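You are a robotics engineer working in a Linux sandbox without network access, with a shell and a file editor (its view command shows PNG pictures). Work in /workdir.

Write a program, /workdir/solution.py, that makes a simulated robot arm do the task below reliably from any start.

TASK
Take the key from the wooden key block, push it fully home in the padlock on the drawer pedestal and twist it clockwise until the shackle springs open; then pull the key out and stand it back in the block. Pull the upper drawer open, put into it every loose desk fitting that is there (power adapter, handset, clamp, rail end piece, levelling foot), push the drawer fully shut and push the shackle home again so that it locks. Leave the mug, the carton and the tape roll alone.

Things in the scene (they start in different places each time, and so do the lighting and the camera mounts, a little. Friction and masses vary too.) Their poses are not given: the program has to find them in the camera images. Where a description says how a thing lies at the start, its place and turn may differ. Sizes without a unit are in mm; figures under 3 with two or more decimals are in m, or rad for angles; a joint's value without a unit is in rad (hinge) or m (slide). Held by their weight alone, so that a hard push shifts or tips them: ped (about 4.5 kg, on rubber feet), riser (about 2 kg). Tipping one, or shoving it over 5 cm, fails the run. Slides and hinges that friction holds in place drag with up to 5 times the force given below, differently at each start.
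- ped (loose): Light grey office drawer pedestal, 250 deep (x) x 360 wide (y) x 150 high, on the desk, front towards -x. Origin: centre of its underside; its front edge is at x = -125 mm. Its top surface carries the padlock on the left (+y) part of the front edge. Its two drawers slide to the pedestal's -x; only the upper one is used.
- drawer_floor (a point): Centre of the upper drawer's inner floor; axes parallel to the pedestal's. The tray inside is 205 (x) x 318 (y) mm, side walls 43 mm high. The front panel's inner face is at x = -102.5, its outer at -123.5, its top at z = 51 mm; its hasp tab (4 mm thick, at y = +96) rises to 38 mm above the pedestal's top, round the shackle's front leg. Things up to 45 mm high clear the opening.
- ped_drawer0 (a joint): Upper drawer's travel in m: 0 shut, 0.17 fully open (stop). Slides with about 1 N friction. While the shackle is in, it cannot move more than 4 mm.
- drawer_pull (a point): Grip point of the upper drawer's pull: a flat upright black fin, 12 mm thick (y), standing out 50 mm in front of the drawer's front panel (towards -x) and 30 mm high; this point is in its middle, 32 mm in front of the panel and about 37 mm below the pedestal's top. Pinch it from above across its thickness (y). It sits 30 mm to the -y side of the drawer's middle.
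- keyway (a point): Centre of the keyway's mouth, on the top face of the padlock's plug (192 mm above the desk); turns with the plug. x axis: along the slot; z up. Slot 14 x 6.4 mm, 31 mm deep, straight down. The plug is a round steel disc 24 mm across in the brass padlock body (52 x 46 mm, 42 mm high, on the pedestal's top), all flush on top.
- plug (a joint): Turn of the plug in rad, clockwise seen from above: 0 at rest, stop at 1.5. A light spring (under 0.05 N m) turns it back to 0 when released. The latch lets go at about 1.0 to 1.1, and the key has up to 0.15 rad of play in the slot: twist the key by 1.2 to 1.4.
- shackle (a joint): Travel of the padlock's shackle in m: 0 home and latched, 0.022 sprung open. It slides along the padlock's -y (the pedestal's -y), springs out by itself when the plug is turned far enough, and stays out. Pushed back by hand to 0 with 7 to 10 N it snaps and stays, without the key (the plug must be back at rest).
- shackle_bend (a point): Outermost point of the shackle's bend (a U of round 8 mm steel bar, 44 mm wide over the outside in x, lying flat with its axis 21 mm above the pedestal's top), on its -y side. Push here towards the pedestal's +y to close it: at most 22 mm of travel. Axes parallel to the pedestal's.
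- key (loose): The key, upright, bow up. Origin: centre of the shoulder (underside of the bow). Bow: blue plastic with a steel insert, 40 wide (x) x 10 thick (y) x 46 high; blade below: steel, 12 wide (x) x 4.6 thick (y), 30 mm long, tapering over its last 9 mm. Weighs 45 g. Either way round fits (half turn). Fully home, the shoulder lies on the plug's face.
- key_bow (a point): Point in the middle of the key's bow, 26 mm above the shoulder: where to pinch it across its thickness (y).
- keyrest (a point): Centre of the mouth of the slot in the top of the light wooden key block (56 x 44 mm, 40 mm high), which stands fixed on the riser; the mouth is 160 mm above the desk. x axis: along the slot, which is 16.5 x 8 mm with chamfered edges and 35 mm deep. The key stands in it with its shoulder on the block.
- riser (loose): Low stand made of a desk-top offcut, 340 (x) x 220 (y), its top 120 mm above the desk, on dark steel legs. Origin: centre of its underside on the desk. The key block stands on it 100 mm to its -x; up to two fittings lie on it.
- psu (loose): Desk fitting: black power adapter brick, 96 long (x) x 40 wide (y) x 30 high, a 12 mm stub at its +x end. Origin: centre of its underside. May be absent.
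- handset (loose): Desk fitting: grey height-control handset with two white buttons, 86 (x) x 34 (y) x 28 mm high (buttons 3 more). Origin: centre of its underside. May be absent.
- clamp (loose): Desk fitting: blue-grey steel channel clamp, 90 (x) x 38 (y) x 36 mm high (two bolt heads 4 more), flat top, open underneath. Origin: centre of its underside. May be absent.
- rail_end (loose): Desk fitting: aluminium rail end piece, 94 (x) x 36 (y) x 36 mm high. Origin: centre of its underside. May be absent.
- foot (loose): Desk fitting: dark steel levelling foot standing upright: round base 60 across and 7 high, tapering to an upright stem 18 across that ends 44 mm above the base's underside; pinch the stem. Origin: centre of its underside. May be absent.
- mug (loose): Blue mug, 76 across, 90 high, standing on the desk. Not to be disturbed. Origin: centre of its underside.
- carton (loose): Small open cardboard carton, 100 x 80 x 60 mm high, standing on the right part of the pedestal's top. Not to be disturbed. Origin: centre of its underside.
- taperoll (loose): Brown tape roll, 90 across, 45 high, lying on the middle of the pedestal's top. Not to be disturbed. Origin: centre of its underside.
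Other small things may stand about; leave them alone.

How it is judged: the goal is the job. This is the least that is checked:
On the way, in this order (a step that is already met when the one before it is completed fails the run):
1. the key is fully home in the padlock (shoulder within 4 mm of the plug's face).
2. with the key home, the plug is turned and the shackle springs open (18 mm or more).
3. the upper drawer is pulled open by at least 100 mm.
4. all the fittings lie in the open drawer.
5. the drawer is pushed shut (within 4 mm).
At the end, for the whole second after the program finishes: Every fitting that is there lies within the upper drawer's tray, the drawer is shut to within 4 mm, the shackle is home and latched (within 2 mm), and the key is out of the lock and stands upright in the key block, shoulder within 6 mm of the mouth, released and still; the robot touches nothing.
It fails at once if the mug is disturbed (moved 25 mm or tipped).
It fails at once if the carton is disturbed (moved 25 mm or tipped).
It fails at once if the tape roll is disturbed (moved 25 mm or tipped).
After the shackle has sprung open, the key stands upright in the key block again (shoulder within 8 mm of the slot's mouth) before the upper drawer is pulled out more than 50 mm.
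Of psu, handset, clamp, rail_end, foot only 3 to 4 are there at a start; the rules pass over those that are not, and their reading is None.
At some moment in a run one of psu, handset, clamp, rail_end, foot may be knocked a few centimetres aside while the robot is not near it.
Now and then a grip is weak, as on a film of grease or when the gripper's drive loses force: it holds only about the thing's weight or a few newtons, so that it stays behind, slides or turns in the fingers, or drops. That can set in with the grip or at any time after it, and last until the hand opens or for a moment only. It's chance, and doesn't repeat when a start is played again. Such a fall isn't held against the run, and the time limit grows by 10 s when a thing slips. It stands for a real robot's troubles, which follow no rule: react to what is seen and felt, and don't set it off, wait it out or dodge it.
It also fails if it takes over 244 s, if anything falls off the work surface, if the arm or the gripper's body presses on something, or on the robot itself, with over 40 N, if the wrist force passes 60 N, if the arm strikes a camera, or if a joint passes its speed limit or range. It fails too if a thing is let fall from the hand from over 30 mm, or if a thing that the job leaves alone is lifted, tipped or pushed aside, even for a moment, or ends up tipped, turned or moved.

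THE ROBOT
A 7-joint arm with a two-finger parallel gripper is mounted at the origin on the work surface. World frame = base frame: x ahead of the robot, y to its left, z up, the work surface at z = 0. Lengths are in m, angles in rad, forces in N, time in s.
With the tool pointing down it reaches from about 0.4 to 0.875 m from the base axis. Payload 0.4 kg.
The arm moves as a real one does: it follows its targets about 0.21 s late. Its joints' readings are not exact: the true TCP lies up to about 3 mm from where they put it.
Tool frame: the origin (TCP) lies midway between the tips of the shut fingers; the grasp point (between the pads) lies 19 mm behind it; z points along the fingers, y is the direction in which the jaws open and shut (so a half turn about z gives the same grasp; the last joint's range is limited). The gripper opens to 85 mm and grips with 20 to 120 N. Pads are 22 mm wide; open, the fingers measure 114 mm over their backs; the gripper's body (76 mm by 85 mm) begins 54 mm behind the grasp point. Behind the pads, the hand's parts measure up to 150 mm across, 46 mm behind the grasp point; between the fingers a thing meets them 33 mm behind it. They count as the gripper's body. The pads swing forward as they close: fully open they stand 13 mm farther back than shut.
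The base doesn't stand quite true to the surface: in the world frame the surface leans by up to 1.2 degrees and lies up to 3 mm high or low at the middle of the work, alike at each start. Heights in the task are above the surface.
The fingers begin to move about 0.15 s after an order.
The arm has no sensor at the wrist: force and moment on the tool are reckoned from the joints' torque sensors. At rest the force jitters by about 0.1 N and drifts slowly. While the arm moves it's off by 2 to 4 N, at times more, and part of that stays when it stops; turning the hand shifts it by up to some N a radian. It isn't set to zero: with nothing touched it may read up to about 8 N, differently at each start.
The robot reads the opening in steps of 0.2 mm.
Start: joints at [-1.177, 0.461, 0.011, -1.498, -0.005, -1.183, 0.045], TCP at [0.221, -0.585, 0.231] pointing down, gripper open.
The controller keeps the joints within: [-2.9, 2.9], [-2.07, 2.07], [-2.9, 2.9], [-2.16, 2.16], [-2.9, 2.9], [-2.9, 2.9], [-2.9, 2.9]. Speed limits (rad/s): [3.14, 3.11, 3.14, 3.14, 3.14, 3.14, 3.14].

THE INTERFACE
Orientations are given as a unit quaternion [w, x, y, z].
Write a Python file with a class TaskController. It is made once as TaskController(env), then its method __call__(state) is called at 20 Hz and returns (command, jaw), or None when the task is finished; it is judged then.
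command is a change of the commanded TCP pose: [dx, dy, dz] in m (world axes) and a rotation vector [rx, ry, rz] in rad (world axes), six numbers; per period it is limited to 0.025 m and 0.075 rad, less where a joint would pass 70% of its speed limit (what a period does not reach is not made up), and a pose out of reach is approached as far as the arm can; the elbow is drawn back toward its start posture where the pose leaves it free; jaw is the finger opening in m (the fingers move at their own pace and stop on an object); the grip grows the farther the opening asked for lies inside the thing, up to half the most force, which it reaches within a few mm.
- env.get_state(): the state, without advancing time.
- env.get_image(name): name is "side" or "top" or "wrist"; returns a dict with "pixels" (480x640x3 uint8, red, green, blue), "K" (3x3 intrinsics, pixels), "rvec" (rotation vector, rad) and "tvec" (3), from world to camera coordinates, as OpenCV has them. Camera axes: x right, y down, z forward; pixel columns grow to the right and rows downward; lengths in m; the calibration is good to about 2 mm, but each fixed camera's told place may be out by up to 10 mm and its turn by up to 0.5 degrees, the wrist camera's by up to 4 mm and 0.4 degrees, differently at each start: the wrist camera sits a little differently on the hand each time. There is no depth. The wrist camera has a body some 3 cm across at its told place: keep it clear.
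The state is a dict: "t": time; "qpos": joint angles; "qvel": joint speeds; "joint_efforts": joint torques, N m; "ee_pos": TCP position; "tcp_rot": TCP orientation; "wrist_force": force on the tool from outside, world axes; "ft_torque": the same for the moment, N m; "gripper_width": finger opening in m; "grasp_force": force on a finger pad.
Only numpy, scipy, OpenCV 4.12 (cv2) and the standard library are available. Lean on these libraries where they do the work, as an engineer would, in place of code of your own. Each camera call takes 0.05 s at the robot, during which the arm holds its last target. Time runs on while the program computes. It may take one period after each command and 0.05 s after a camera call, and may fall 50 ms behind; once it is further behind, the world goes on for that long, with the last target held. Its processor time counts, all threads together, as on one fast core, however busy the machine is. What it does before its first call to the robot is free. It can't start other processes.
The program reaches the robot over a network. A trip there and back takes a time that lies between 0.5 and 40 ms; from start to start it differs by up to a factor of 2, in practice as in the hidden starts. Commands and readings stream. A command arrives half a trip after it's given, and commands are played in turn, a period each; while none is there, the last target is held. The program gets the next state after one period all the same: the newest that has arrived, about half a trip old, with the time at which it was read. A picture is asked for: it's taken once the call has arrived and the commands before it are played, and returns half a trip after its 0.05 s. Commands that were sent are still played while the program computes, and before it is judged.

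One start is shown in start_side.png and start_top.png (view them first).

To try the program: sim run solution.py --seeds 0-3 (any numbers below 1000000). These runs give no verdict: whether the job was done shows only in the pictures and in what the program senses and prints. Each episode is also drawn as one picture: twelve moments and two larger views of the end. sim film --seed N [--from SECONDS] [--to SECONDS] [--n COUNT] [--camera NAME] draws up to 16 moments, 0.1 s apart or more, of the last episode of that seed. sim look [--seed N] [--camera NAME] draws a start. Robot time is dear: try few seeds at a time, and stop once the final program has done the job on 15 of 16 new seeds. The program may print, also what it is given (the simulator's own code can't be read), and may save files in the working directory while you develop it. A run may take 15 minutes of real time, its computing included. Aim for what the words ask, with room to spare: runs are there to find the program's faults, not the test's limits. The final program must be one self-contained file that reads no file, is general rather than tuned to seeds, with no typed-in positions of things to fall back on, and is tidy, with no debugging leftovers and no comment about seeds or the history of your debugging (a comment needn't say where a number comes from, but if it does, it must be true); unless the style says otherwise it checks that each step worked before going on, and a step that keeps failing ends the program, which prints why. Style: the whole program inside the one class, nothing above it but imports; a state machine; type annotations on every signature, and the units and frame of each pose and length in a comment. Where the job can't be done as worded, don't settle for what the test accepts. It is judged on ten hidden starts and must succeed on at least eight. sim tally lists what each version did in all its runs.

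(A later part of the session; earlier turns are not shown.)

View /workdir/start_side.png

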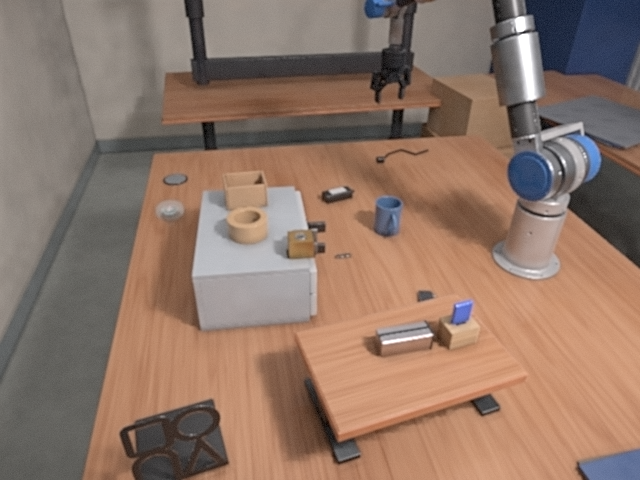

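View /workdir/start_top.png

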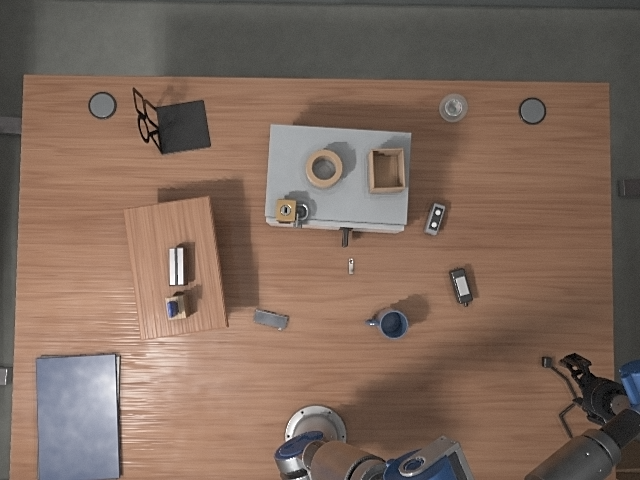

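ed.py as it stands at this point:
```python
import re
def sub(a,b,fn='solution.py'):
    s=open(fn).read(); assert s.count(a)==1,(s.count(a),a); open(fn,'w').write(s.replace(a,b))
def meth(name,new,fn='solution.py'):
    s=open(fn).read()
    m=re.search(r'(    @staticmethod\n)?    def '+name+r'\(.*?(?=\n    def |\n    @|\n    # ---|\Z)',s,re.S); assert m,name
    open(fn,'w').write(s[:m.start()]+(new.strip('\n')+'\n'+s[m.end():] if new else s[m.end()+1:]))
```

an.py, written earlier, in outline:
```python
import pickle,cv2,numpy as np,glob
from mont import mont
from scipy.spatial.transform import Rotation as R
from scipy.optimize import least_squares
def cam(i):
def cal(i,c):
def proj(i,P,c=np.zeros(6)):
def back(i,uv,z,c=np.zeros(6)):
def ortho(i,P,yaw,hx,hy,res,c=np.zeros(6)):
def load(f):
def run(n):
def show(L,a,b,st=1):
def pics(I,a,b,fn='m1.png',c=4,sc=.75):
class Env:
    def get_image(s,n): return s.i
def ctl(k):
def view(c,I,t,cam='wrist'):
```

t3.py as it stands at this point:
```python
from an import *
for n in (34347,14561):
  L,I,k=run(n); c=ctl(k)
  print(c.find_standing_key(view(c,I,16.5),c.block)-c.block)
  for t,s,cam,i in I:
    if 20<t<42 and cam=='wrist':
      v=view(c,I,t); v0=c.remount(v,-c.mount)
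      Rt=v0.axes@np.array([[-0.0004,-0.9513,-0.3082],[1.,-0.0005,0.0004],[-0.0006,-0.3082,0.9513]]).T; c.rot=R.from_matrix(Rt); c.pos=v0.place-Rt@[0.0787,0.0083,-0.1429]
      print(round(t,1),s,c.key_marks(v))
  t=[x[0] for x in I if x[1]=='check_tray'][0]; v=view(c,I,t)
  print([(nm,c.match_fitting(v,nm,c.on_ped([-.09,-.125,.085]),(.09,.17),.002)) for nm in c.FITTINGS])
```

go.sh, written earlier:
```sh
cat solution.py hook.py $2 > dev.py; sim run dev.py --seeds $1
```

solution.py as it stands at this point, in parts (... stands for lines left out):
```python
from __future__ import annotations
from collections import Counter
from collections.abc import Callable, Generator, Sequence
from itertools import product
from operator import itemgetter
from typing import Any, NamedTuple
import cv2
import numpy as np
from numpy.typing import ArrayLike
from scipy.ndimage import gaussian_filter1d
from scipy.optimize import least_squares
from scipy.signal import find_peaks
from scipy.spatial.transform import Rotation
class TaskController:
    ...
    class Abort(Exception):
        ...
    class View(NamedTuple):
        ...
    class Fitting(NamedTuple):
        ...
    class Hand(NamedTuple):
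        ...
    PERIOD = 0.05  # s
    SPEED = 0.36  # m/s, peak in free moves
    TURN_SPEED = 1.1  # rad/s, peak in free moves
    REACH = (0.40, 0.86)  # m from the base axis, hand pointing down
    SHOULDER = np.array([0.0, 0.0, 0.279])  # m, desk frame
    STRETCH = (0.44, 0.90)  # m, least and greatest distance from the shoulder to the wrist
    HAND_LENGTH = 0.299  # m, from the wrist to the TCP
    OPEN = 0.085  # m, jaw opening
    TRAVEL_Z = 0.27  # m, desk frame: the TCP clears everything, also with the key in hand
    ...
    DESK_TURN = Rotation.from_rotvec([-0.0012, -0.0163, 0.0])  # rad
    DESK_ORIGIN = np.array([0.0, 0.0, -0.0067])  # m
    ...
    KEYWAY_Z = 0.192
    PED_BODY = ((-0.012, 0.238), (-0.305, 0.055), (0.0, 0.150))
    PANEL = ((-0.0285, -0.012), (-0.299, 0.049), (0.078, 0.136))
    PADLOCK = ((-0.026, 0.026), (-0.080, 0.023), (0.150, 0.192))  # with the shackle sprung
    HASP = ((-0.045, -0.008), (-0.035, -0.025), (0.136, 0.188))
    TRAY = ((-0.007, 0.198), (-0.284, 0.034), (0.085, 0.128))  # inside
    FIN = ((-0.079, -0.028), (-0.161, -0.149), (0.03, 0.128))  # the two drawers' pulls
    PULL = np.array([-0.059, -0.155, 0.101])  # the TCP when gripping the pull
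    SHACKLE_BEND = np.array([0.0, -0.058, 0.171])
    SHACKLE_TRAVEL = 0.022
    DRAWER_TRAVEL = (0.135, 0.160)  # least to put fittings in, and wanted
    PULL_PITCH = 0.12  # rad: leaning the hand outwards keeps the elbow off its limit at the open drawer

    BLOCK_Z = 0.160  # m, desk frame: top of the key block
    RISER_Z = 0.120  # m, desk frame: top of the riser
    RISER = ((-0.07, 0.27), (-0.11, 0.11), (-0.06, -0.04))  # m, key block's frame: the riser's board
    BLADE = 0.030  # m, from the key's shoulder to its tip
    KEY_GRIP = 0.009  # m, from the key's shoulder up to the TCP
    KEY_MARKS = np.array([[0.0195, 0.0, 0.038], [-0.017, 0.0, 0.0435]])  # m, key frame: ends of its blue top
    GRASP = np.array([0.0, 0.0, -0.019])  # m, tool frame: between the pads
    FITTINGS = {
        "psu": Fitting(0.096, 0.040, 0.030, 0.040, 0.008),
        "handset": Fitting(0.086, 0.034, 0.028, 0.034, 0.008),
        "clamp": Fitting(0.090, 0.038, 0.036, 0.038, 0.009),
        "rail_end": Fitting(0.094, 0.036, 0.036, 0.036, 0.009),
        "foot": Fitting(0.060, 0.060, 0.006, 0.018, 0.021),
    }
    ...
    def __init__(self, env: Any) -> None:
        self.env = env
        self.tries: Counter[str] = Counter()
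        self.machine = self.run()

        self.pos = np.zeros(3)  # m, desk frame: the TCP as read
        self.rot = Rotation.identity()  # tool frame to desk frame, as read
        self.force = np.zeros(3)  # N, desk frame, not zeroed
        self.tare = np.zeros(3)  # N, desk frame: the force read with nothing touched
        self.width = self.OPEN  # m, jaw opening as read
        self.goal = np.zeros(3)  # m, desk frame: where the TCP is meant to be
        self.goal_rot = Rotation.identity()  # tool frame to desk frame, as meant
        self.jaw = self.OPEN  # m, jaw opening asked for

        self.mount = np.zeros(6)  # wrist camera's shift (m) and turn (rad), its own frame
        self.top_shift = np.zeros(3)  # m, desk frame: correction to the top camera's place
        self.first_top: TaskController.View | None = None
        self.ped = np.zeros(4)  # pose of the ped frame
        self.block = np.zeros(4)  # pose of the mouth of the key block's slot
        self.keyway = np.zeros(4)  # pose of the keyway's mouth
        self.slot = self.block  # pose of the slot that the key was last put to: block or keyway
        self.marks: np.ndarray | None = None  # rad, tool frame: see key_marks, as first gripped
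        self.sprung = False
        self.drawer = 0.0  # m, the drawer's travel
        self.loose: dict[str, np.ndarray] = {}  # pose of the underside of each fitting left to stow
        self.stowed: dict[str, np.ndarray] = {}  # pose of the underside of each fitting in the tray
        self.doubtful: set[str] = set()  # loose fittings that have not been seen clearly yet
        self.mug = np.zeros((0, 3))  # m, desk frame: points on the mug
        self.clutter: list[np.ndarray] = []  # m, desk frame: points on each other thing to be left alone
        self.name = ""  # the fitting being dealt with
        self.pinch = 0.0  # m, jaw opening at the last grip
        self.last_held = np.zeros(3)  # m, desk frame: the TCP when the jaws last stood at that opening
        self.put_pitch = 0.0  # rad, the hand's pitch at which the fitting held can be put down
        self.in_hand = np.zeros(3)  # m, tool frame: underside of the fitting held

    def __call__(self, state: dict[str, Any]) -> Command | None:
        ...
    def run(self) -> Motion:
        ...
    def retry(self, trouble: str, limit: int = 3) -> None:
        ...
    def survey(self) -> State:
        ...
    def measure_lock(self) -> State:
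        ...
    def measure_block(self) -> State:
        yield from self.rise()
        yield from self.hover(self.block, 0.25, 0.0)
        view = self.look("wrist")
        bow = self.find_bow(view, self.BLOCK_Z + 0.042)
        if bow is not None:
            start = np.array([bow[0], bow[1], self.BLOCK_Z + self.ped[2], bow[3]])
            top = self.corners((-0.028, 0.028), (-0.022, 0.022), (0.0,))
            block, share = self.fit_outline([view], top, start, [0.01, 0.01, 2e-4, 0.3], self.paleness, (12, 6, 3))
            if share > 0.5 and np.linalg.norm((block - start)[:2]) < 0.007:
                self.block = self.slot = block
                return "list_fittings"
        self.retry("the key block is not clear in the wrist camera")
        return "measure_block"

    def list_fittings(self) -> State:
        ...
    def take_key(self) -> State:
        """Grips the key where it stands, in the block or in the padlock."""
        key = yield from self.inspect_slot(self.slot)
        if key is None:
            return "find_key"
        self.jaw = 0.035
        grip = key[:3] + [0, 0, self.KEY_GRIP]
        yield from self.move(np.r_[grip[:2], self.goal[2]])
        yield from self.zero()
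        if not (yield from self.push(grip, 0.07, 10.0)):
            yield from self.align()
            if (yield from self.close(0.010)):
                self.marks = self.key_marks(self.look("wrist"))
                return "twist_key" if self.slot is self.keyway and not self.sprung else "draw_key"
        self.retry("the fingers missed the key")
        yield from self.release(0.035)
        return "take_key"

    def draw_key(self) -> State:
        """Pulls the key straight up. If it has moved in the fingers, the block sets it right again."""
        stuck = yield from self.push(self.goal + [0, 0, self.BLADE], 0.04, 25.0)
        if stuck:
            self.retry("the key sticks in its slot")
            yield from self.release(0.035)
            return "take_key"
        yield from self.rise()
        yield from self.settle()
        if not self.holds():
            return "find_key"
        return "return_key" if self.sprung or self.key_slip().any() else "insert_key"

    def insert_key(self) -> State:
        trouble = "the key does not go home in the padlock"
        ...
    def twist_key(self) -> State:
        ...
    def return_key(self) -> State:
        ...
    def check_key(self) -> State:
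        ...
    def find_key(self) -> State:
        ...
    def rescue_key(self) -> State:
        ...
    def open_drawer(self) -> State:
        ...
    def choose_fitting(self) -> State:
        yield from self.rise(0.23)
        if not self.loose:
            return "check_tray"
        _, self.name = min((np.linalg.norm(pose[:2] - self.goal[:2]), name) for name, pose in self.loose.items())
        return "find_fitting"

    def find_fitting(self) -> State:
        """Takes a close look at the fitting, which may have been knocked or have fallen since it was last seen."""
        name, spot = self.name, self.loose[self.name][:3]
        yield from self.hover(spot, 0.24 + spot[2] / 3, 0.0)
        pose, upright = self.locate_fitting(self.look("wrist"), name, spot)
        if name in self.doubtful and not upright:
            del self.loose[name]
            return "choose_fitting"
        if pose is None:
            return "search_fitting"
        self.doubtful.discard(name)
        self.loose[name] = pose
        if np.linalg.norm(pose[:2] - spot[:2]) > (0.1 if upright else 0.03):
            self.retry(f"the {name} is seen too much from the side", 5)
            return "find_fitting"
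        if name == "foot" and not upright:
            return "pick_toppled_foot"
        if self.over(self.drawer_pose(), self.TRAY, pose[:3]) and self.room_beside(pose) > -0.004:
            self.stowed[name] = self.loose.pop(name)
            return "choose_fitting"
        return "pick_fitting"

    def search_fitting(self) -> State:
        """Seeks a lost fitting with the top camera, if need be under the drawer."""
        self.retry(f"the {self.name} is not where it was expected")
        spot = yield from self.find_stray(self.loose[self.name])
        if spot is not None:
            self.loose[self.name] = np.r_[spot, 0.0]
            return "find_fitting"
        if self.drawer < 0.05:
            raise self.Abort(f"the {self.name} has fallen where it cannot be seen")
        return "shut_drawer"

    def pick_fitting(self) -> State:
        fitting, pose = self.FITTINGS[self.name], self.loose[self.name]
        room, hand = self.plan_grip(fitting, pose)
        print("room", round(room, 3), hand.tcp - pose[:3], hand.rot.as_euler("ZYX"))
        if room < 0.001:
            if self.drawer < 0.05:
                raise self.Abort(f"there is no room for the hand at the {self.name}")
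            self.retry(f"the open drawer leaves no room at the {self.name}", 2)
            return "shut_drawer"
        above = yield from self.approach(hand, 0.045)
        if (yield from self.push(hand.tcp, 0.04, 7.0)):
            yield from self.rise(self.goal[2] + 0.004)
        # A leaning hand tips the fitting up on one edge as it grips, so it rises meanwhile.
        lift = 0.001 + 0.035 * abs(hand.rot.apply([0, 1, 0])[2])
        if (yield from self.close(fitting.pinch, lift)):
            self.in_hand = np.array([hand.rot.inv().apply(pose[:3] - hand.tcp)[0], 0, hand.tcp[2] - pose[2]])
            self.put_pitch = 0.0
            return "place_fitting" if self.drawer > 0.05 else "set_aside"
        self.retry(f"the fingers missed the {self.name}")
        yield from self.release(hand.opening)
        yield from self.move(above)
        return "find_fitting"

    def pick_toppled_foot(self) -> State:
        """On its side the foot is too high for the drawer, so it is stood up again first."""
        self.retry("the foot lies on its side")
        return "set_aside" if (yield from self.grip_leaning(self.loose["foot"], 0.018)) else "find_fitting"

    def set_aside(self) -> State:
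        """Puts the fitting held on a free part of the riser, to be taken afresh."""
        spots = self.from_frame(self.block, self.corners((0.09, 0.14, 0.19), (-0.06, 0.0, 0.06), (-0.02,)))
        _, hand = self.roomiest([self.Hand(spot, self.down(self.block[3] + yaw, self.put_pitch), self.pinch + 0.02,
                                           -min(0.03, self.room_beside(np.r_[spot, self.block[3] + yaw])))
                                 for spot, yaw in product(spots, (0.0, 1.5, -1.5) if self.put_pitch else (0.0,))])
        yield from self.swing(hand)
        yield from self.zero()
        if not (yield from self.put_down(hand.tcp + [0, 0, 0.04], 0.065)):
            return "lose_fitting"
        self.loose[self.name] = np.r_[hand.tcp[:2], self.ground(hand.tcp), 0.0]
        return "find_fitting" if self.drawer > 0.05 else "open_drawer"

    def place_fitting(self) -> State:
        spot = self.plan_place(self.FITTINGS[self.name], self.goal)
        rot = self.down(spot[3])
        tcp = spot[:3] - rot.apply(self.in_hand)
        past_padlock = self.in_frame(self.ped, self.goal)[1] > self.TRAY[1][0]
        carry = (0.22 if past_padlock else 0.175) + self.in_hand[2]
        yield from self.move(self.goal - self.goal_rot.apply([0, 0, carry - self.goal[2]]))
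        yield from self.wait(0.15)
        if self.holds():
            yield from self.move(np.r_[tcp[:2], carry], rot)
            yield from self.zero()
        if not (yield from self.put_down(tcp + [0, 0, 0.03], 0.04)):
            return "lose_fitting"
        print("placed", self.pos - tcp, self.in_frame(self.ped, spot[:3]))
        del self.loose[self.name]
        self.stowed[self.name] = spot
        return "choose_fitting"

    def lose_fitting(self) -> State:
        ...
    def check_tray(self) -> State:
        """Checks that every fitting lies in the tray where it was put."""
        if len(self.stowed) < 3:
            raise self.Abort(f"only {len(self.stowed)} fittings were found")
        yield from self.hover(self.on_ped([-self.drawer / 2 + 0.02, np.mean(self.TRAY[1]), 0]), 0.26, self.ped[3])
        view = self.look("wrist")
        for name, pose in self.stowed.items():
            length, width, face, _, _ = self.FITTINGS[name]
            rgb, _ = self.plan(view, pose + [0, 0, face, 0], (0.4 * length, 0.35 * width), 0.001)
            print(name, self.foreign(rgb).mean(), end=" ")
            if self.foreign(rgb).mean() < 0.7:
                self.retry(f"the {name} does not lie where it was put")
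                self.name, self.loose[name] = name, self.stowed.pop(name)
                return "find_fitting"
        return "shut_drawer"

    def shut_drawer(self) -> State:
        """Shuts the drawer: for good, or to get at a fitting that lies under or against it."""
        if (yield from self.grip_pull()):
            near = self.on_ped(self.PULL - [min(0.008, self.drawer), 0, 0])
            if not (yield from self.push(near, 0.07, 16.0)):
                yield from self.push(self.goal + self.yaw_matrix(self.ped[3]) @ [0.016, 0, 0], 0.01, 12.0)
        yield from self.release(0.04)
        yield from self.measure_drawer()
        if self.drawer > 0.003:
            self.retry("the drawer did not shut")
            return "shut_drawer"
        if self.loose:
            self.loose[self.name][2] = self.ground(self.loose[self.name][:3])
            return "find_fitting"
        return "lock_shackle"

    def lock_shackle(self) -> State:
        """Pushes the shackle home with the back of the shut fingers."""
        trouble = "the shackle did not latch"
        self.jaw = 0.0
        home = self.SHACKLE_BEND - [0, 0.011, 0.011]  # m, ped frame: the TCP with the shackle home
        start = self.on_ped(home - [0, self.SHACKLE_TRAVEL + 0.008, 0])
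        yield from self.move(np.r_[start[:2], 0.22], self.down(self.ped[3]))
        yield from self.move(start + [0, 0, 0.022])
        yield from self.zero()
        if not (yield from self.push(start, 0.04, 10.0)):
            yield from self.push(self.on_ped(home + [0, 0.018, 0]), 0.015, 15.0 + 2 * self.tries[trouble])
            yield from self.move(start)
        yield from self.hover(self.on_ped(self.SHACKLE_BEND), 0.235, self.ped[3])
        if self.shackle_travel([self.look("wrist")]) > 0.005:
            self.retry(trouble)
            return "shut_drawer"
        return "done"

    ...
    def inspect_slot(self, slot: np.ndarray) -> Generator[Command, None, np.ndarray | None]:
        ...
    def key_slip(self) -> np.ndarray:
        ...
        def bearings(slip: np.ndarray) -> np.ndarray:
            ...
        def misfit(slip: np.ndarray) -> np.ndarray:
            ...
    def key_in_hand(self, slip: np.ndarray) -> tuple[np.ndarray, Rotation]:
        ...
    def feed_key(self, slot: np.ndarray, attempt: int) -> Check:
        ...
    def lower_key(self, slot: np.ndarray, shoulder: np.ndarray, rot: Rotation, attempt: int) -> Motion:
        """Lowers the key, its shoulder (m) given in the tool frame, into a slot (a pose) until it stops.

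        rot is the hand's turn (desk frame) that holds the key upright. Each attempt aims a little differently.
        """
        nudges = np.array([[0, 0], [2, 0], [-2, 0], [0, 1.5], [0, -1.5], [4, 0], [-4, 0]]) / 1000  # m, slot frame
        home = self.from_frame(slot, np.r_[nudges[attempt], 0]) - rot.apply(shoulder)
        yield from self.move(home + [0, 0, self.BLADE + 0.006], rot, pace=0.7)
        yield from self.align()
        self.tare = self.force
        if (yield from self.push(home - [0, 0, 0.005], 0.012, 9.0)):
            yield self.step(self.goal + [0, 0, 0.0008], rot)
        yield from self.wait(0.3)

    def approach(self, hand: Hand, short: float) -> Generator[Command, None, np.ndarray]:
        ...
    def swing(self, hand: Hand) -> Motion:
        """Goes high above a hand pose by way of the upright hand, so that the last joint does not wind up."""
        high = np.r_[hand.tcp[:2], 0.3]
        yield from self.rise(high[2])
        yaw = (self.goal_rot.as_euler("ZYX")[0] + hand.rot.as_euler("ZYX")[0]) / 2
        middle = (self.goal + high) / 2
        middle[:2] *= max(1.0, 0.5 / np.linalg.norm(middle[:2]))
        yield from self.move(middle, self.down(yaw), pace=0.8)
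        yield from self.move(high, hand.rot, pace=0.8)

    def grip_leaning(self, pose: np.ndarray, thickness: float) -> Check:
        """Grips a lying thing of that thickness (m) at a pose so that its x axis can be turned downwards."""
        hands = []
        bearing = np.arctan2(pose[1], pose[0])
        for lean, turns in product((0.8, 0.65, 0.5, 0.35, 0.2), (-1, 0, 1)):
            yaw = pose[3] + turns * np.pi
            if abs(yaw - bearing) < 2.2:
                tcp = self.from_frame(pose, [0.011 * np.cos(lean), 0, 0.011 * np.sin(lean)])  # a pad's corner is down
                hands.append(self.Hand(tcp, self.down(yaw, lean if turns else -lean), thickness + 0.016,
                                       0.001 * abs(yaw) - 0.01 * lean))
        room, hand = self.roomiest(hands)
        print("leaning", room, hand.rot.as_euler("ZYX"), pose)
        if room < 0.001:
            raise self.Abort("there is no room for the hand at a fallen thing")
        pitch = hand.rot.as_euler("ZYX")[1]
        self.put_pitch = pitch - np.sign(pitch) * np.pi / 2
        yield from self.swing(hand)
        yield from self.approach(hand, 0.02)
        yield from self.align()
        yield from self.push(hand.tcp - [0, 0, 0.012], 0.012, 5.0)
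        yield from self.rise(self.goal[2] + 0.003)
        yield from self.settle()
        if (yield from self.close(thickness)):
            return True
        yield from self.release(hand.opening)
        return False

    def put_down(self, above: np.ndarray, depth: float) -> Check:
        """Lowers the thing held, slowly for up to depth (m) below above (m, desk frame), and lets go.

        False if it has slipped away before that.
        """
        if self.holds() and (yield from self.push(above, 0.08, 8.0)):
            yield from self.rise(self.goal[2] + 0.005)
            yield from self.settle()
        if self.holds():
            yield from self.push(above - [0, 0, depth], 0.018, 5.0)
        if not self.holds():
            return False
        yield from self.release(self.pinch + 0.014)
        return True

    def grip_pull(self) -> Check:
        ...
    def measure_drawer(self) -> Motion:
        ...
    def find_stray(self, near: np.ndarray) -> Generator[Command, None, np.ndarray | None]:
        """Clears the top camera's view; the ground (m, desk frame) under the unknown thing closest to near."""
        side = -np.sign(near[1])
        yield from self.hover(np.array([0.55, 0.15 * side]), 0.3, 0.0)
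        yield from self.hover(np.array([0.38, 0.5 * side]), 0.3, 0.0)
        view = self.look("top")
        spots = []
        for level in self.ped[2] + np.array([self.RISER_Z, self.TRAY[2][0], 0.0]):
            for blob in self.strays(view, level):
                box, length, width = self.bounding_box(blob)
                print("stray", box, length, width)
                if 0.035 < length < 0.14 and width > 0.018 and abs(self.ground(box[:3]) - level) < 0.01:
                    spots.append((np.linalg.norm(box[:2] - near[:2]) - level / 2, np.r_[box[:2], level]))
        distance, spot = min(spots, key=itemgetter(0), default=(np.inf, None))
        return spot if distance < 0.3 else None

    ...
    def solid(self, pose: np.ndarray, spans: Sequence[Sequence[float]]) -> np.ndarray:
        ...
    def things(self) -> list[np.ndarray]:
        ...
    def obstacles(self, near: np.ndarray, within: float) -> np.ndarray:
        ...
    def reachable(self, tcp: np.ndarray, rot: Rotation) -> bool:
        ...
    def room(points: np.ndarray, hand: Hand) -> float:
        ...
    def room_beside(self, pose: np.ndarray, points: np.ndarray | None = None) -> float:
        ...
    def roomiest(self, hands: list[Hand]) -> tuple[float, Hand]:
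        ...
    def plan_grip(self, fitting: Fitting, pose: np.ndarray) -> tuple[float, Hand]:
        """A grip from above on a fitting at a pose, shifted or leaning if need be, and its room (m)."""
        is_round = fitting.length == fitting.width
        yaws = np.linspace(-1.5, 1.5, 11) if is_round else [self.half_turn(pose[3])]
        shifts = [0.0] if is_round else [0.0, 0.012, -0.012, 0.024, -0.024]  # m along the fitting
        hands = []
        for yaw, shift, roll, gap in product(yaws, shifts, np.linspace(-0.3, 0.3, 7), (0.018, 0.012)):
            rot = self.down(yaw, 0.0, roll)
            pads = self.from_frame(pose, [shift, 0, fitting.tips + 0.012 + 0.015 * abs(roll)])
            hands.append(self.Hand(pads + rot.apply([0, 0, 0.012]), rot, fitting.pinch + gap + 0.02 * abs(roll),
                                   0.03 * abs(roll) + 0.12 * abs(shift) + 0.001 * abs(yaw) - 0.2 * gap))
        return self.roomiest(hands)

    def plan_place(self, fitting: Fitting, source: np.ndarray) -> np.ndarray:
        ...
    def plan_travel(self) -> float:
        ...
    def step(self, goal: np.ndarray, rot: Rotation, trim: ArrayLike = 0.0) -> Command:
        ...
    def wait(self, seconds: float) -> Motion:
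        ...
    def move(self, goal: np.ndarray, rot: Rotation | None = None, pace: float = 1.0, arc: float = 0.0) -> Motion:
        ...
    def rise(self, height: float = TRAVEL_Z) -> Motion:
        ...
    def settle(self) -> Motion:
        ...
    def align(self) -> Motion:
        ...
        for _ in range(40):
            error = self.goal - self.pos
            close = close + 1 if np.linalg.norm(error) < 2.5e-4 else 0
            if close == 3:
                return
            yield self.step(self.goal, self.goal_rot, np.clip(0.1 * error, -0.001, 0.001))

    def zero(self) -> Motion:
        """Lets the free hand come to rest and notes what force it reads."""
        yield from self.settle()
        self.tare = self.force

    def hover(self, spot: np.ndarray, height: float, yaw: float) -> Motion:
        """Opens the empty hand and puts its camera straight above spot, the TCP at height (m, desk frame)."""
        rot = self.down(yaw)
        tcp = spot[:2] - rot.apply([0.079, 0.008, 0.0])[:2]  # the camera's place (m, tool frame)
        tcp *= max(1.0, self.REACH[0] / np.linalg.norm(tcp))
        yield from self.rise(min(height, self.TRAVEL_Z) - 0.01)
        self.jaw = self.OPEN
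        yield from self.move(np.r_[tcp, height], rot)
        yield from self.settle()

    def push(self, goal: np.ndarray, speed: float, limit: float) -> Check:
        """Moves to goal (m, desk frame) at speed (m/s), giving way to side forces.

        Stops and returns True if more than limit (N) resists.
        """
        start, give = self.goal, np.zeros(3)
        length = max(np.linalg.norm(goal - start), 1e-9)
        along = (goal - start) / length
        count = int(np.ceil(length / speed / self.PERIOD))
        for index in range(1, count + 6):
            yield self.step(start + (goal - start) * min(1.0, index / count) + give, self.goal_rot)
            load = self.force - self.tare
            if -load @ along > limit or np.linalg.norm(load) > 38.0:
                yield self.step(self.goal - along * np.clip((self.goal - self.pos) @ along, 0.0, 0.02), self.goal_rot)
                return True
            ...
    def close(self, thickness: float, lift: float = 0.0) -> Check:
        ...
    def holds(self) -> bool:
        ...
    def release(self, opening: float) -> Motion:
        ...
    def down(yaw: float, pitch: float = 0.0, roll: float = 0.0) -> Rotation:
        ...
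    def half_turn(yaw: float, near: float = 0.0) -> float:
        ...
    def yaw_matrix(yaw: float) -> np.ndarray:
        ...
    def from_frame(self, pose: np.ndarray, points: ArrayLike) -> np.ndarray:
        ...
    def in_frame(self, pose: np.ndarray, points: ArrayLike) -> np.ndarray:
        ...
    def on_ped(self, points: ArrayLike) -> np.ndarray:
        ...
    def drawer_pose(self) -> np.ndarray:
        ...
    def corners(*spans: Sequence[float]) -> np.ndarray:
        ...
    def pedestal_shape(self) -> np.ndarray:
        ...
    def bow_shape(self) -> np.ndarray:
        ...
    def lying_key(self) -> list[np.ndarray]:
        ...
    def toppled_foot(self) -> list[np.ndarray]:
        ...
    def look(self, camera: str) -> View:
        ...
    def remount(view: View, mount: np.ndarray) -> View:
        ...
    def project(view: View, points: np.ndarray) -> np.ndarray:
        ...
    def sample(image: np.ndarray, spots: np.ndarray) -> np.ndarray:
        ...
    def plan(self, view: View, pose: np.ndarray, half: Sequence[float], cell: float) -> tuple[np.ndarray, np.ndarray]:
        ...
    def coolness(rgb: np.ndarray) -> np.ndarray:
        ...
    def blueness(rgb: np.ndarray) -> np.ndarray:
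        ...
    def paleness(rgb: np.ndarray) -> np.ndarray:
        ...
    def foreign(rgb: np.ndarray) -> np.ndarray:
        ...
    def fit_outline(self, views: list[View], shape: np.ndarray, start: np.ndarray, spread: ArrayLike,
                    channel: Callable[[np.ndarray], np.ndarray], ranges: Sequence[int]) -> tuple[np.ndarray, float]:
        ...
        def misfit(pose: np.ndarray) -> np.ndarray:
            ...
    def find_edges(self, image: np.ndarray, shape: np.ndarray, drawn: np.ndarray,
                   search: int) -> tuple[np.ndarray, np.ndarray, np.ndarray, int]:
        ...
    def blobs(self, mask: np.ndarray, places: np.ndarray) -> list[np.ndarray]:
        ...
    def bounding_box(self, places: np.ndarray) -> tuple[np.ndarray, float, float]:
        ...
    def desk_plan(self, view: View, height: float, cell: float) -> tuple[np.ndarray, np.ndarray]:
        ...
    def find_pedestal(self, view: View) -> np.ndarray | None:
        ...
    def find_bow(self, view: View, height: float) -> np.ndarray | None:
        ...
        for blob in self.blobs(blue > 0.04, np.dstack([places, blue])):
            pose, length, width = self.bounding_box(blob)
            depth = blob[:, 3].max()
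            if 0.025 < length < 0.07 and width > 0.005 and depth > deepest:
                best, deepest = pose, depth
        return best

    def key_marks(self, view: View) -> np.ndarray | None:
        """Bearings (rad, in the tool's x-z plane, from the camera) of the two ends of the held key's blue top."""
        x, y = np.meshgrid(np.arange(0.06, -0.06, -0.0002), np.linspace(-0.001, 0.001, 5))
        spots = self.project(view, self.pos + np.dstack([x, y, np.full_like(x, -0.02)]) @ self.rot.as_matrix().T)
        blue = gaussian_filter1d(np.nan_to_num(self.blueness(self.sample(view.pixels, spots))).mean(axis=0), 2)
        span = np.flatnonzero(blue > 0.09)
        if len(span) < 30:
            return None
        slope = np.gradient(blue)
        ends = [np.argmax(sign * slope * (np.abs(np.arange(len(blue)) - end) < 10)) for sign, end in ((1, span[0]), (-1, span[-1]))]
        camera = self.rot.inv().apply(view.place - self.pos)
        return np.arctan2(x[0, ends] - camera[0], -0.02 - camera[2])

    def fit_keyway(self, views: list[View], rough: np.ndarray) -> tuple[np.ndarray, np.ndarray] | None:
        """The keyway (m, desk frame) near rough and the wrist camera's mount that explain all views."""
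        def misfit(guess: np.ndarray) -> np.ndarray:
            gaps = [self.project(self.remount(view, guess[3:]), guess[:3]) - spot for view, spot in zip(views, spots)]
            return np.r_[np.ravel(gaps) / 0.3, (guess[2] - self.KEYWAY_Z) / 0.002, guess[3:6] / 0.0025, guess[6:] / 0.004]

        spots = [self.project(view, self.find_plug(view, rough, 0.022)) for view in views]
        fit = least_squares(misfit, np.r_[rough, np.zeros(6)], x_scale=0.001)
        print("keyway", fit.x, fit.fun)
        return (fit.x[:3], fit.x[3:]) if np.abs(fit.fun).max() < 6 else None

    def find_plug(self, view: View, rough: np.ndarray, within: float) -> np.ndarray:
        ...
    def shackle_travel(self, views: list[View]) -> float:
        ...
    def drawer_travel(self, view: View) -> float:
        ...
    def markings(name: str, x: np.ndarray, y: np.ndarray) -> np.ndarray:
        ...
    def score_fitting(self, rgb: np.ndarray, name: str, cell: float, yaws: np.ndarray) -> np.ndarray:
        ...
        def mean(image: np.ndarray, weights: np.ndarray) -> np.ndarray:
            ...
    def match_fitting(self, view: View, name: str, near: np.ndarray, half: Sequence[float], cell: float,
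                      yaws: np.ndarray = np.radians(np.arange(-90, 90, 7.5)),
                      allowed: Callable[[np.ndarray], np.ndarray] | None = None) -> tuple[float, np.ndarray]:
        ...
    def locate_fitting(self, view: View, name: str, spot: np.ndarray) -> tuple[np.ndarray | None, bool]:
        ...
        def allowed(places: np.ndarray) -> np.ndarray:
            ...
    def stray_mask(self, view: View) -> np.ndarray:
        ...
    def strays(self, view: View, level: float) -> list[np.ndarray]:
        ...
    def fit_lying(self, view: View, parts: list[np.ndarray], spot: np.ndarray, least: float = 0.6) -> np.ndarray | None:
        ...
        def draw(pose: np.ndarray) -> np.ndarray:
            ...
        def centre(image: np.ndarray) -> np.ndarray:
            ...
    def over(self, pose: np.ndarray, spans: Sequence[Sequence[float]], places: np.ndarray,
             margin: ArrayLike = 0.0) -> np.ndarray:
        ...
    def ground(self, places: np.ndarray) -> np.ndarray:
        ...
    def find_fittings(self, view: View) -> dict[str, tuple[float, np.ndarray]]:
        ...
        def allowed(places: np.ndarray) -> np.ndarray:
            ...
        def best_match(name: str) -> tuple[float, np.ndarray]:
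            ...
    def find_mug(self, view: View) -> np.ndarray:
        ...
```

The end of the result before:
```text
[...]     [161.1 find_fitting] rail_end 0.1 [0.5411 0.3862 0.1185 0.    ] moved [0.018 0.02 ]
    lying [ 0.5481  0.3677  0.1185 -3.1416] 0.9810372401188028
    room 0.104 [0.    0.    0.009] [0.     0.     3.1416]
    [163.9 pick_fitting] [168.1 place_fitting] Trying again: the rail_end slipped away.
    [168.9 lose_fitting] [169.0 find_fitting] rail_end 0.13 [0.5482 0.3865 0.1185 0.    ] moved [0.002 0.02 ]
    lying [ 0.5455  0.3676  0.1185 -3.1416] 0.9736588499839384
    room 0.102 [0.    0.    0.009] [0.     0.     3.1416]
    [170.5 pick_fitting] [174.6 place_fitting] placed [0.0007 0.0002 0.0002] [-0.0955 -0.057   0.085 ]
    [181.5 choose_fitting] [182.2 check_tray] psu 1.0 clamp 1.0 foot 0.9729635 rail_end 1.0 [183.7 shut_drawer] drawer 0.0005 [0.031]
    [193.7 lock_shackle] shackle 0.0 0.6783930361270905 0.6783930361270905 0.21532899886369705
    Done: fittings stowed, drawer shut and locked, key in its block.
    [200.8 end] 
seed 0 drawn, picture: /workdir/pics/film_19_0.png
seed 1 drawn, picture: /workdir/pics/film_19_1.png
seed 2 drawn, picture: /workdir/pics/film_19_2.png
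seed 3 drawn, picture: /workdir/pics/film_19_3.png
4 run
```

```bash
cd /workdir; cp solution.py v3.py; cat > e7.py <<'E'
from ed import *
meth('step','''
    def step(self, goal: np.ndarray, rot: Rotation) -> Command:
        """The command that takes the TCP on to goal (m, desk frame) and the hand to rot (desk frame)."""
        command = self.shift(goal - self.goal, (rot * self.goal_rot.inv()).as_rotvec())
        self.goal, self.goal_rot = goal, rot
        return command

    def shift(self, offset: np.ndarray, turn: np.ndarray) -> Command:
        """The command that changes the arm's target by offset (m) and turn (rad), both in the desk frame."""
        return self.DESK_TURN.apply([offset, turn]).ravel(), self.jaw
''')
meth('align','''
    def zero(self) -> Motion:
        """Brings the free hand to rest, makes up what the arm cut from its commands, and notes the force read."""
        for _ in range(8):
            yield from self.settle()
            offset, turn = self.goal - self.pos, (self.goal_rot * self.rot.inv()).as_rotvec()
            if np.linalg.norm(offset) < 0.004 and np.linalg.norm(turn) < 0.012:
                self.tare = self.force
                return
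            print("resync", offset, turn)
            for _ in range(8):
                yield self.shift(offset / 8, turn / 8)
        raise self.Abort("the arm does not reach its pose")

    def align(self) -> Motion:
        """As zero, and then trims away the last fractions of a millimetre."""
        yield from self.zero()
        close = 0
        for _ in range(40):
            error = self.goal - self.pos
            close = close + 1 if np.linalg.norm(error) < 2.5e-4 else 0
            if close == 3:
                return
            yield self.shift(0.1 * error, np.zeros(3))
''')
s=open('solution.py').read(); a=s.rindex('    def zero('); b=s.index('    def hover('); open('solution.py','w').write(s[:a]+s[b:])
sub('''        yield from self.move(np.r_[tcp, height], rot)
        yield from self.settle()''','''        yield from self.move(np.r_[tcp, height], rot, pace=1.0 if self.goal_rot.apply([0, 0, 1])[2] < -0.9 else 0.5)
        yield from self.zero()''')
sub('''        yield from self.align()
        self.tare = self.force
''','''        yield from self.align()
''')
sub('''        yield from self.move(middle, self.down(yaw), pace=0.8)
        yield from self.move(high, hand.rot, pace=0.8)
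''','''        yield from self.move(middle, self.down(yaw), pace=0.7)
        yield from self.move(high, hand.rot, pace=0.7)
        yield from self.zero()
''')
meth('set_aside','''
    def set_aside(self) -> State:
        """Puts the fitting held on the riser, to be taken afresh."""
        if not (yield from self.lay_on_riser(self.name == "foot")):
            return "lose_fitting"
        self.loose[self.name] = np.r_[self.pos[:2], self.ground(self.pos), 0.0]
        return "find_fitting" if self.drawer > self.AJAR else "open_drawer"
''')
sub('''    def put_down(''','''    def lay_on_riser(self, crosswise: bool) -> Check:
        """Puts the thing held on a free part of the riser; False if it slips away first."""
        spots = self.from_frame(self.block, self.corners((0.04, 0.09, 0.14, 0.19), (-0.06, 0.0, 0.06), (-0.02,)))
        poses = [np.r_[spot, self.block[3] + yaw] for spot, yaw in product(spots, (1.5, -0.9) if crosswise else (0.0,))]
        _, hand = self.roomiest([self.Hand(pose[:3], self.down(pose[3], self.put_pitch), self.pinch + 0.02,
                                           -min(0.03, self.room_beside(pose, self.obstacles(pose[:3], 0.12))))
                                 for pose in poses])
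        yield from self.swing(hand)
        return (yield from self.put_down(hand.tcp + [0, 0, 0.04], 0.065))

    def put_down(''')
meth('room_beside','''
    def room_beside(self, pose: np.ndarray, points: np.ndarray) -> float:
        """Least level distance (m) from the fitting or key being dealt with, at a pose, to points (m, desk frame)."""
        size = self.FITTINGS[self.name][:2] if self.name else (0.1, 0.04)
        return float((np.abs(self.in_frame(pose, points)[:, :2]) - np.divide(size, 2)).max(axis=1).min(initial=1.0))
''')
sub('''        if self.over(self.drawer_pose(), self.TRAY, pose[:3]) and self.room_beside(pose) > -0.004:''','''        in_tray = self.drawer > self.AJAR and self.over(self.drawer_pose(), self.TRAY, pose[:3])
        if in_tray and self.room_beside(pose, self.obstacles(pose[:3], 0.12)) > -0.004:''')
sub('''so that its x axis can be turned downwards."""''','''so that its x axis can be turned downwards.

        Where there is no room to lean, the hand grips upright and put_pitch is 0: the thing must be moved first.
        """''')
sub('(0.8, 0.65, 0.5, 0.35, 0.2)','(0.8, 0.65, 0.5, 0.35, 0.0)')
sub('0.001 * abs(yaw) - 0.01 * lean))','0.001 * abs(yaw) - 0.02 * lean))')
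sub('''            return "find_key"
        to_tool =''','''            return "find_key"
        if self.put_pitch == 0:
            yield from self.lay_on_riser(True)
            self.retry("the fallen key had to be moved into the open", 2)
            return "rescue_key"
        to_tool =''')
sub('pitch = hand.rot.as_euler("ZYX")[1]','pitch = round(hand.rot.as_euler("ZYX")[1], 3)')
sub('''        self.retry("the foot lies on its side")
''','''        self.retry("the foot lies on its side", 4)
''')
sub('''        if room < 0.001:
            raise self.Abort("there is no room for the hand at a fallen thing")
''','''        if room < 0.001:
            self.retry("there is no room for the hand at a fallen thing", 1)
            return False
''')
sub('''        return "set_aside" if (yield from self.grip_leaning(self.loose["foot"], 0.018)) else "find_fitting"''','''        pose = self.loose["foot"]
        if (yield from self.grip_leaning(pose, 0.018)):
            return "set_aside"
        beside_drawer = pose[2] < 0.05 and self.over(self.drawer_pose(), self.TRAY, pose[:3], 0.1)
        return "shut_drawer" if beside_drawer and self.drawer > self.AJAR else "find_fitting"''')
sub('''            if self.drawer < 0.05:
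                raise self.Abort(f"there is no room for the hand at the {self.name}")
            self.retry(f"the open drawer leaves no room at the {self.name}", 2)
            return "shut_drawer"
''','''            self.retry(f"there is no room for the hand at the {self.name}", 2 if self.drawer > self.AJAR else 0)
            if self.name in self.hemmed_in:
                return "shut_drawer"
            self.hemmed_in.add(self.name)
            return "choose_fitting"
''')
sub('''        self.mug = np.zeros''','''        self.hemmed_in: set[str] = set()  # loose fittings left until the others are out of the way
        self.mug = np.zeros''')
sub('''        _, self.name = min((np.linalg.norm(pose[:2] - self.goal[:2]), name) for name, pose in self.loose.items())''','''        *_, self.name = min((name in self.hemmed_in, np.linalg.norm(pose[:2] - self.goal[:2]), name)
                            for name, pose in self.loose.items())''')
sub('''        pose, upright = self.locate_fitting(self.look("wrist"), name, spot)
''','''        view = self.look("wrist")
        for other, was in self.loose.items():
            if other != name and np.linalg.norm(was[:3] - spot) < 0.16:
                score, now = self.match_fitting(view, other, was[:3], (0.13, 0.13), 0.002)
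                if score > (0.9 if other == "foot" else 0.65):
                    self.loose[other] = now
        pose, upright = self.locate_fitting(view, name, spot)
''')
sub('self.drawer < 0.05:','self.drawer < self.AJAR:'); sub('self.drawer > 0.05 else','self.drawer > self.AJAR else')
sub('''    PULL_PITCH =''','''    AJAR = 0.05  # travel beyond which the drawer counts as open
    PULL_PITCH =''')
sub('''            self.retry("the drawer did not shut")
            return "shut_drawer"''','''            self.retry(trouble)
            return "open_drawer" if self.tries[trouble] == 2 else "shut_drawer"''')
sub('''under or against it."""
''','''under or against it."""
        trouble = "the drawer did not shut"
''')
sub('''        return "return_key" if self.sprung or self.key_slip().any() else "insert_key"''','''        if self.sprung:
            return "return_key"
        if self.key_slip().any():
            self.retry("the key moved in the fingers")
            return "return_key"
        return "insert_key"''')
sub('np.linspace(-0.3, 0.3, 7), (0.018','np.linspace(-0.4, 0.4, 9), (0.018')
meth('key_marks','''
    def key_marks(self, view: View) -> np.ndarray | None:
        """Bearings (rad, in the tool's x-z plane, from the camera) of the two ends of the held key's blue top."""
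        x, y = np.meshgrid(np.arange(0.06, -0.06, -0.0002), np.linspace(-0.001, 0.001, 5))  # m, tool frame
        line = self.pos + np.dstack([x, y, np.full_like(x, self.GRASP[2])]) @ self.rot.as_matrix().T
        blue = np.nan_to_num(self.blueness(self.sample(view.pixels, self.project(view, line)))).mean(axis=0)
        if np.sum(blue > 0.09) < 30:
            return None
        behind = x[0, np.argmax(gaussian_filter1d(blue, 2) > 0.09)] - x[0]
        slope = gaussian_filter1d(blue, 2, order=1)
        ends = [np.argmax(slope * (np.abs(behind) < 0.002)), np.argmin(slope * (np.abs(behind - 0.042) < 0.014))]
        camera = self.rot.inv().apply(view.place - self.pos)
        return np.arctan2(x[0, ends] - camera[0], self.GRASP[2] - camera[2])
''')
sub('''                print("stray", box, length, width)\n''','')
sub('''        print("keyway", fit.x, fit.fun)\n''','')
E
python3 e7.py; cat > t3.py <<'E'
from an import *
import sys
for n in sys.argv[1:]:
  L,I,k=run(n); c=ctl(k); o=[]
  for t,s,cam,i in I:
    if cam=='wrist' and abs(np.interp(t,L[:,0],L[:,10])-.0095)<.002:
      v=view(c,I,t); v0=c.remount(v,-c.mount)
      Rt=v0.axes@np.array([[-0.0004,-0.9513,-0.3082],[1.,-0.0005,0.0004],[-0.0006,-0.3082,0.9513]]).T; c.rot=R.from_matrix(Rt); c.pos=v0.place-Rt@[0.0787,0.0083,-0.1429]
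      o.append(c.key_marks(v))
  print(n,o[0],(np.array(o)-o[0]).T)
E
python3 t3.py 14561 72067 23073 83797 29467
cat >> inj.py <<'E'
    def plan_grip(s,f,p):
        if s.name in('psu','clamp'):
            o=s.roomiest; want=.39 if s.name=='psu' else -.295
            s.roomiest=lambda H:o([h for h in H if abs(h.rot.apply([0,1,0])[2]-want)<.02])
            r=_H.plan_grip(s,f,p); del s.roomiest; return r
        return _H.plan_grip(s,f,p)
    def place_fitting(s):
        if s.name=='foot' and not hasattr(s,'_top'):
            s._top=1; g=s.goal.copy()
            yield from s.rise(.2); yield from s.move(g+[0,0,.06],s.down(-.9,1.3),pace=.5); yield from s.zero(); yield from s.move(g+[0,0,.035]); yield from s.settle(); yield from s.release(.08); print('TOPPLE')
            return 'lose_fitting'
        return (yield from _H.place_fitting(s))
E
sh go.sh 0 inj.py; sh go.sh 4 inj.py
```

```text
14561 [-0.5095 -0.7457] [[ 0.      0.0013 -0.      0.0013  0.0013 -0.      0.0025  0.0025]
 [ 0.      0.     -0.0018 -0.0009 -0.0009 -0.0035 -0.0009 -0.0009]]
72067 [-0.5143 -0.7497] [[ 0.      0.0013  0.      0.      0.      0.      0.      0.      0.0013  0.    ]
 [ 0.     -0.      0.0044  0.0027  0.0027  0.0018  0.0018  0.0018  0.      0.    ]]
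23073 [-0.5054 -0.7454] [[ 0.     -0.0013 -0.0013 -0.0013 -0.0013 -0.0013 -0.0013 -0.0013 -0.0013  0.    ]
 [ 0.      0.      0.0009  0.0009  0.0009  0.      0.0009  0.0009  0.      0.    ]]
83797 [-0.4859 -0.7209] [[ 0.     -0.0013  0.0013  0.0013  0.0013  0.0013  0.0013 -0.0013 -0.    ]
 [ 0.     -0.0009  0.0009  0.0009  0.0009 -0.0027  0.0009 -0.0009 -0.0009]]
29467 [-0.4719 -0.7132] [[ 0.      0.     -0.0076 -0.0215 -0.0215 -0.0013 -0.0013 -0.0026 -0.0013 -0.0013]
 [ 0.     -0.0009 -0.     -0.0261 -0.0261 -0.0028 -0.0037 -0.0028 -0.0028 -0.0018]]
seed 0: ran (56.81 s, 3.88 s of it while the program computed)
  peaks (forces smoothed over 0.04 s; joint_speed as a share of its limit): {'wrist_N': 3.89, 'joint_speed': 0.35}
  printed:
    [0.0 measure_lock] d/r_34347.pkl
    [12.5 measure_block] {'psu': 0.89, 'handset': 0.79, 'rail_end': 0.76, 'foot': 0.51} 5
    [15.5 list_fittings] [19.4 take_key] key 0.89 [-0.0002 -0.0001 -0.0001 -0.0003]
    [25.6 draw_key] [27.6 insert_key] DROP ('insert_key', '', 'y<.34')
    Trying again: the key slipped away.
    [29.9 find_key] key 0.15 [-0.0022  0.0021  0.      0.0765]
    key 0.23 [-0.0039  0.0021  0.      0.0067]
    [33.2 rescue_key] lying [ 0.5354  0.1179 -0.0012  1.6755] 0.9203852327447833
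    leaning -0.02300894281491596 [-1.4661  0.5     3.1416] [ 0.5354  0.1179 -0.0012  1.6755]
    Trying again: there is no room for the hand at a fallen thing.
    Trying again: the key slipped away.
    [42.5 find_key] key 0.17 [-0.0021  0.0023  0.      0.0461]
    key 0.23 [-0.0038  0.0022  0.     -0.0107]
    [46.1 rescue_key] lying [ 0.5354  0.118  -0.0012  1.6755] 0.9179750080102531
    leaning -0.022924648080661997 [-1.4661  0.5     3.1416] [ 0.5354  0.118  -0.0012  1.6755]
    Stopped in state 'rescue_key': there is no room for the hand at a fallen thing (2 times).
    [55.4 end] 
seed 0 drawn, picture: /workdir/pics/film_20_0.png
1 run
seed 4: ran (152.67 s, 5.17 s of it while the program computed)
  peaks (forces smoothed over 0.04 s; joint_speed as a share of its limit): {'wrist_N': 25.86, 'joint_speed': 0.34}
  printed:
    [0.0 measure_lock] d/r_83797.pkl
    [12.4 measure_block] {'psu': 0.91, 'clamp': 0.69, 'foot': 0.92} 4
    [15.0 list_fittings] [19.7 take_key] key 0.9 [-0.0002 -0.     -0.0001 -0.0006]
    [24.4 draw_key] [26.5 insert_key] gap -0.0001 [-1.9138 -0.3762 12.3805]
    [35.1 twist_key] shackle 0.0205 1.121137484908104 0.5936162993311882 1.121137484908104
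    [40.6 draw_key] [42.6 return_key] gap -0.0002 [0.7237 1.0024 9.8072]
    [51.9 check_key] key 1.0 [ 0.0005  0.0012 -0.0001  0.0104]
    [53.6 open_drawer] drawer 0.1615 [0.0194 0.0144]
    [63.8 find_fitting] psu 0.95 [ 0.608  -0.358  -0.0018  0.    ] moved [-0.002 -0.004]
    room 0.033 [ 0.0002 -0.0047  0.0149] [0.05   0.     2.7416]
    [65.7 pick_fitting] [70.8 place_fitting] placed [ 0.0008 -0.0001  0.0061] [-0.0902 -0.229   0.085 ]
    [76.2 choose_fitting] [76.9 find_fitting] clamp 0.72 [ 0.473  -0.391  -0.0018  0.2618] moved [0.    0.002]
    room 0.114 [-0.0007  0.0035  0.014 ] [ 0.2118  0.     -2.8416]
    [78.6 pick_fitting] [83.5 place_fitting] placed [-0.0002 -0.0001  0.0043] [-0.0902 -0.161   0.085 ]
    [89.6 choose_fitting] [90.4 find_fitting] foot 1.0 [0.6329 0.3224 0.1183 0.    ] moved [-0.006  0.006]
    room 0.14 [0.    0.    0.021] [0.     0.     3.1416]
    [92.9 pick_fitting] [96.6 place_fitting] TOPPLE
    Trying again: the foot slipped away.
    [103.1 lose_fitting] [103.6 find_fitting] foot 0.99 [0.6129 0.3605 0.1182 0.    ] moved [-0.02   0.038]
    room 0.12 [0.    0.    0.021] [0.     0.     3.1416]
    [108.8 pick_fitting] [112.5 place_fitting] placed [ 0.0005  0.0002 -0.    ] [-0.0973 -0.005   0.085 ]
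    [119.1 choose_fitting] [119.9 check_tray] psu 0.91433465 clamp 0.98870736 foot 0.968255 [121.5 shut_drawer] drawer 0.001 [0.0294]
    [131.0 lock_shackle] shackle 0.0205 0.5623717457056046 0.3643238842487335 0.5623717457056046
    Trying again: the shackle did not latch.
    [137.3 shut_drawer] drawer 0.001 [0.0294]
    [144.6 lock_shackle] shackle 0.0 0.5886296629905701 0.5886296629905701 0.21754303574562073
    Done: fittings stowed, drawer shut and locked, key in its block.
    [151.3 end] 
seed 4 drawn, picture: /workdir/pics/film_21_4.png
1 run
```

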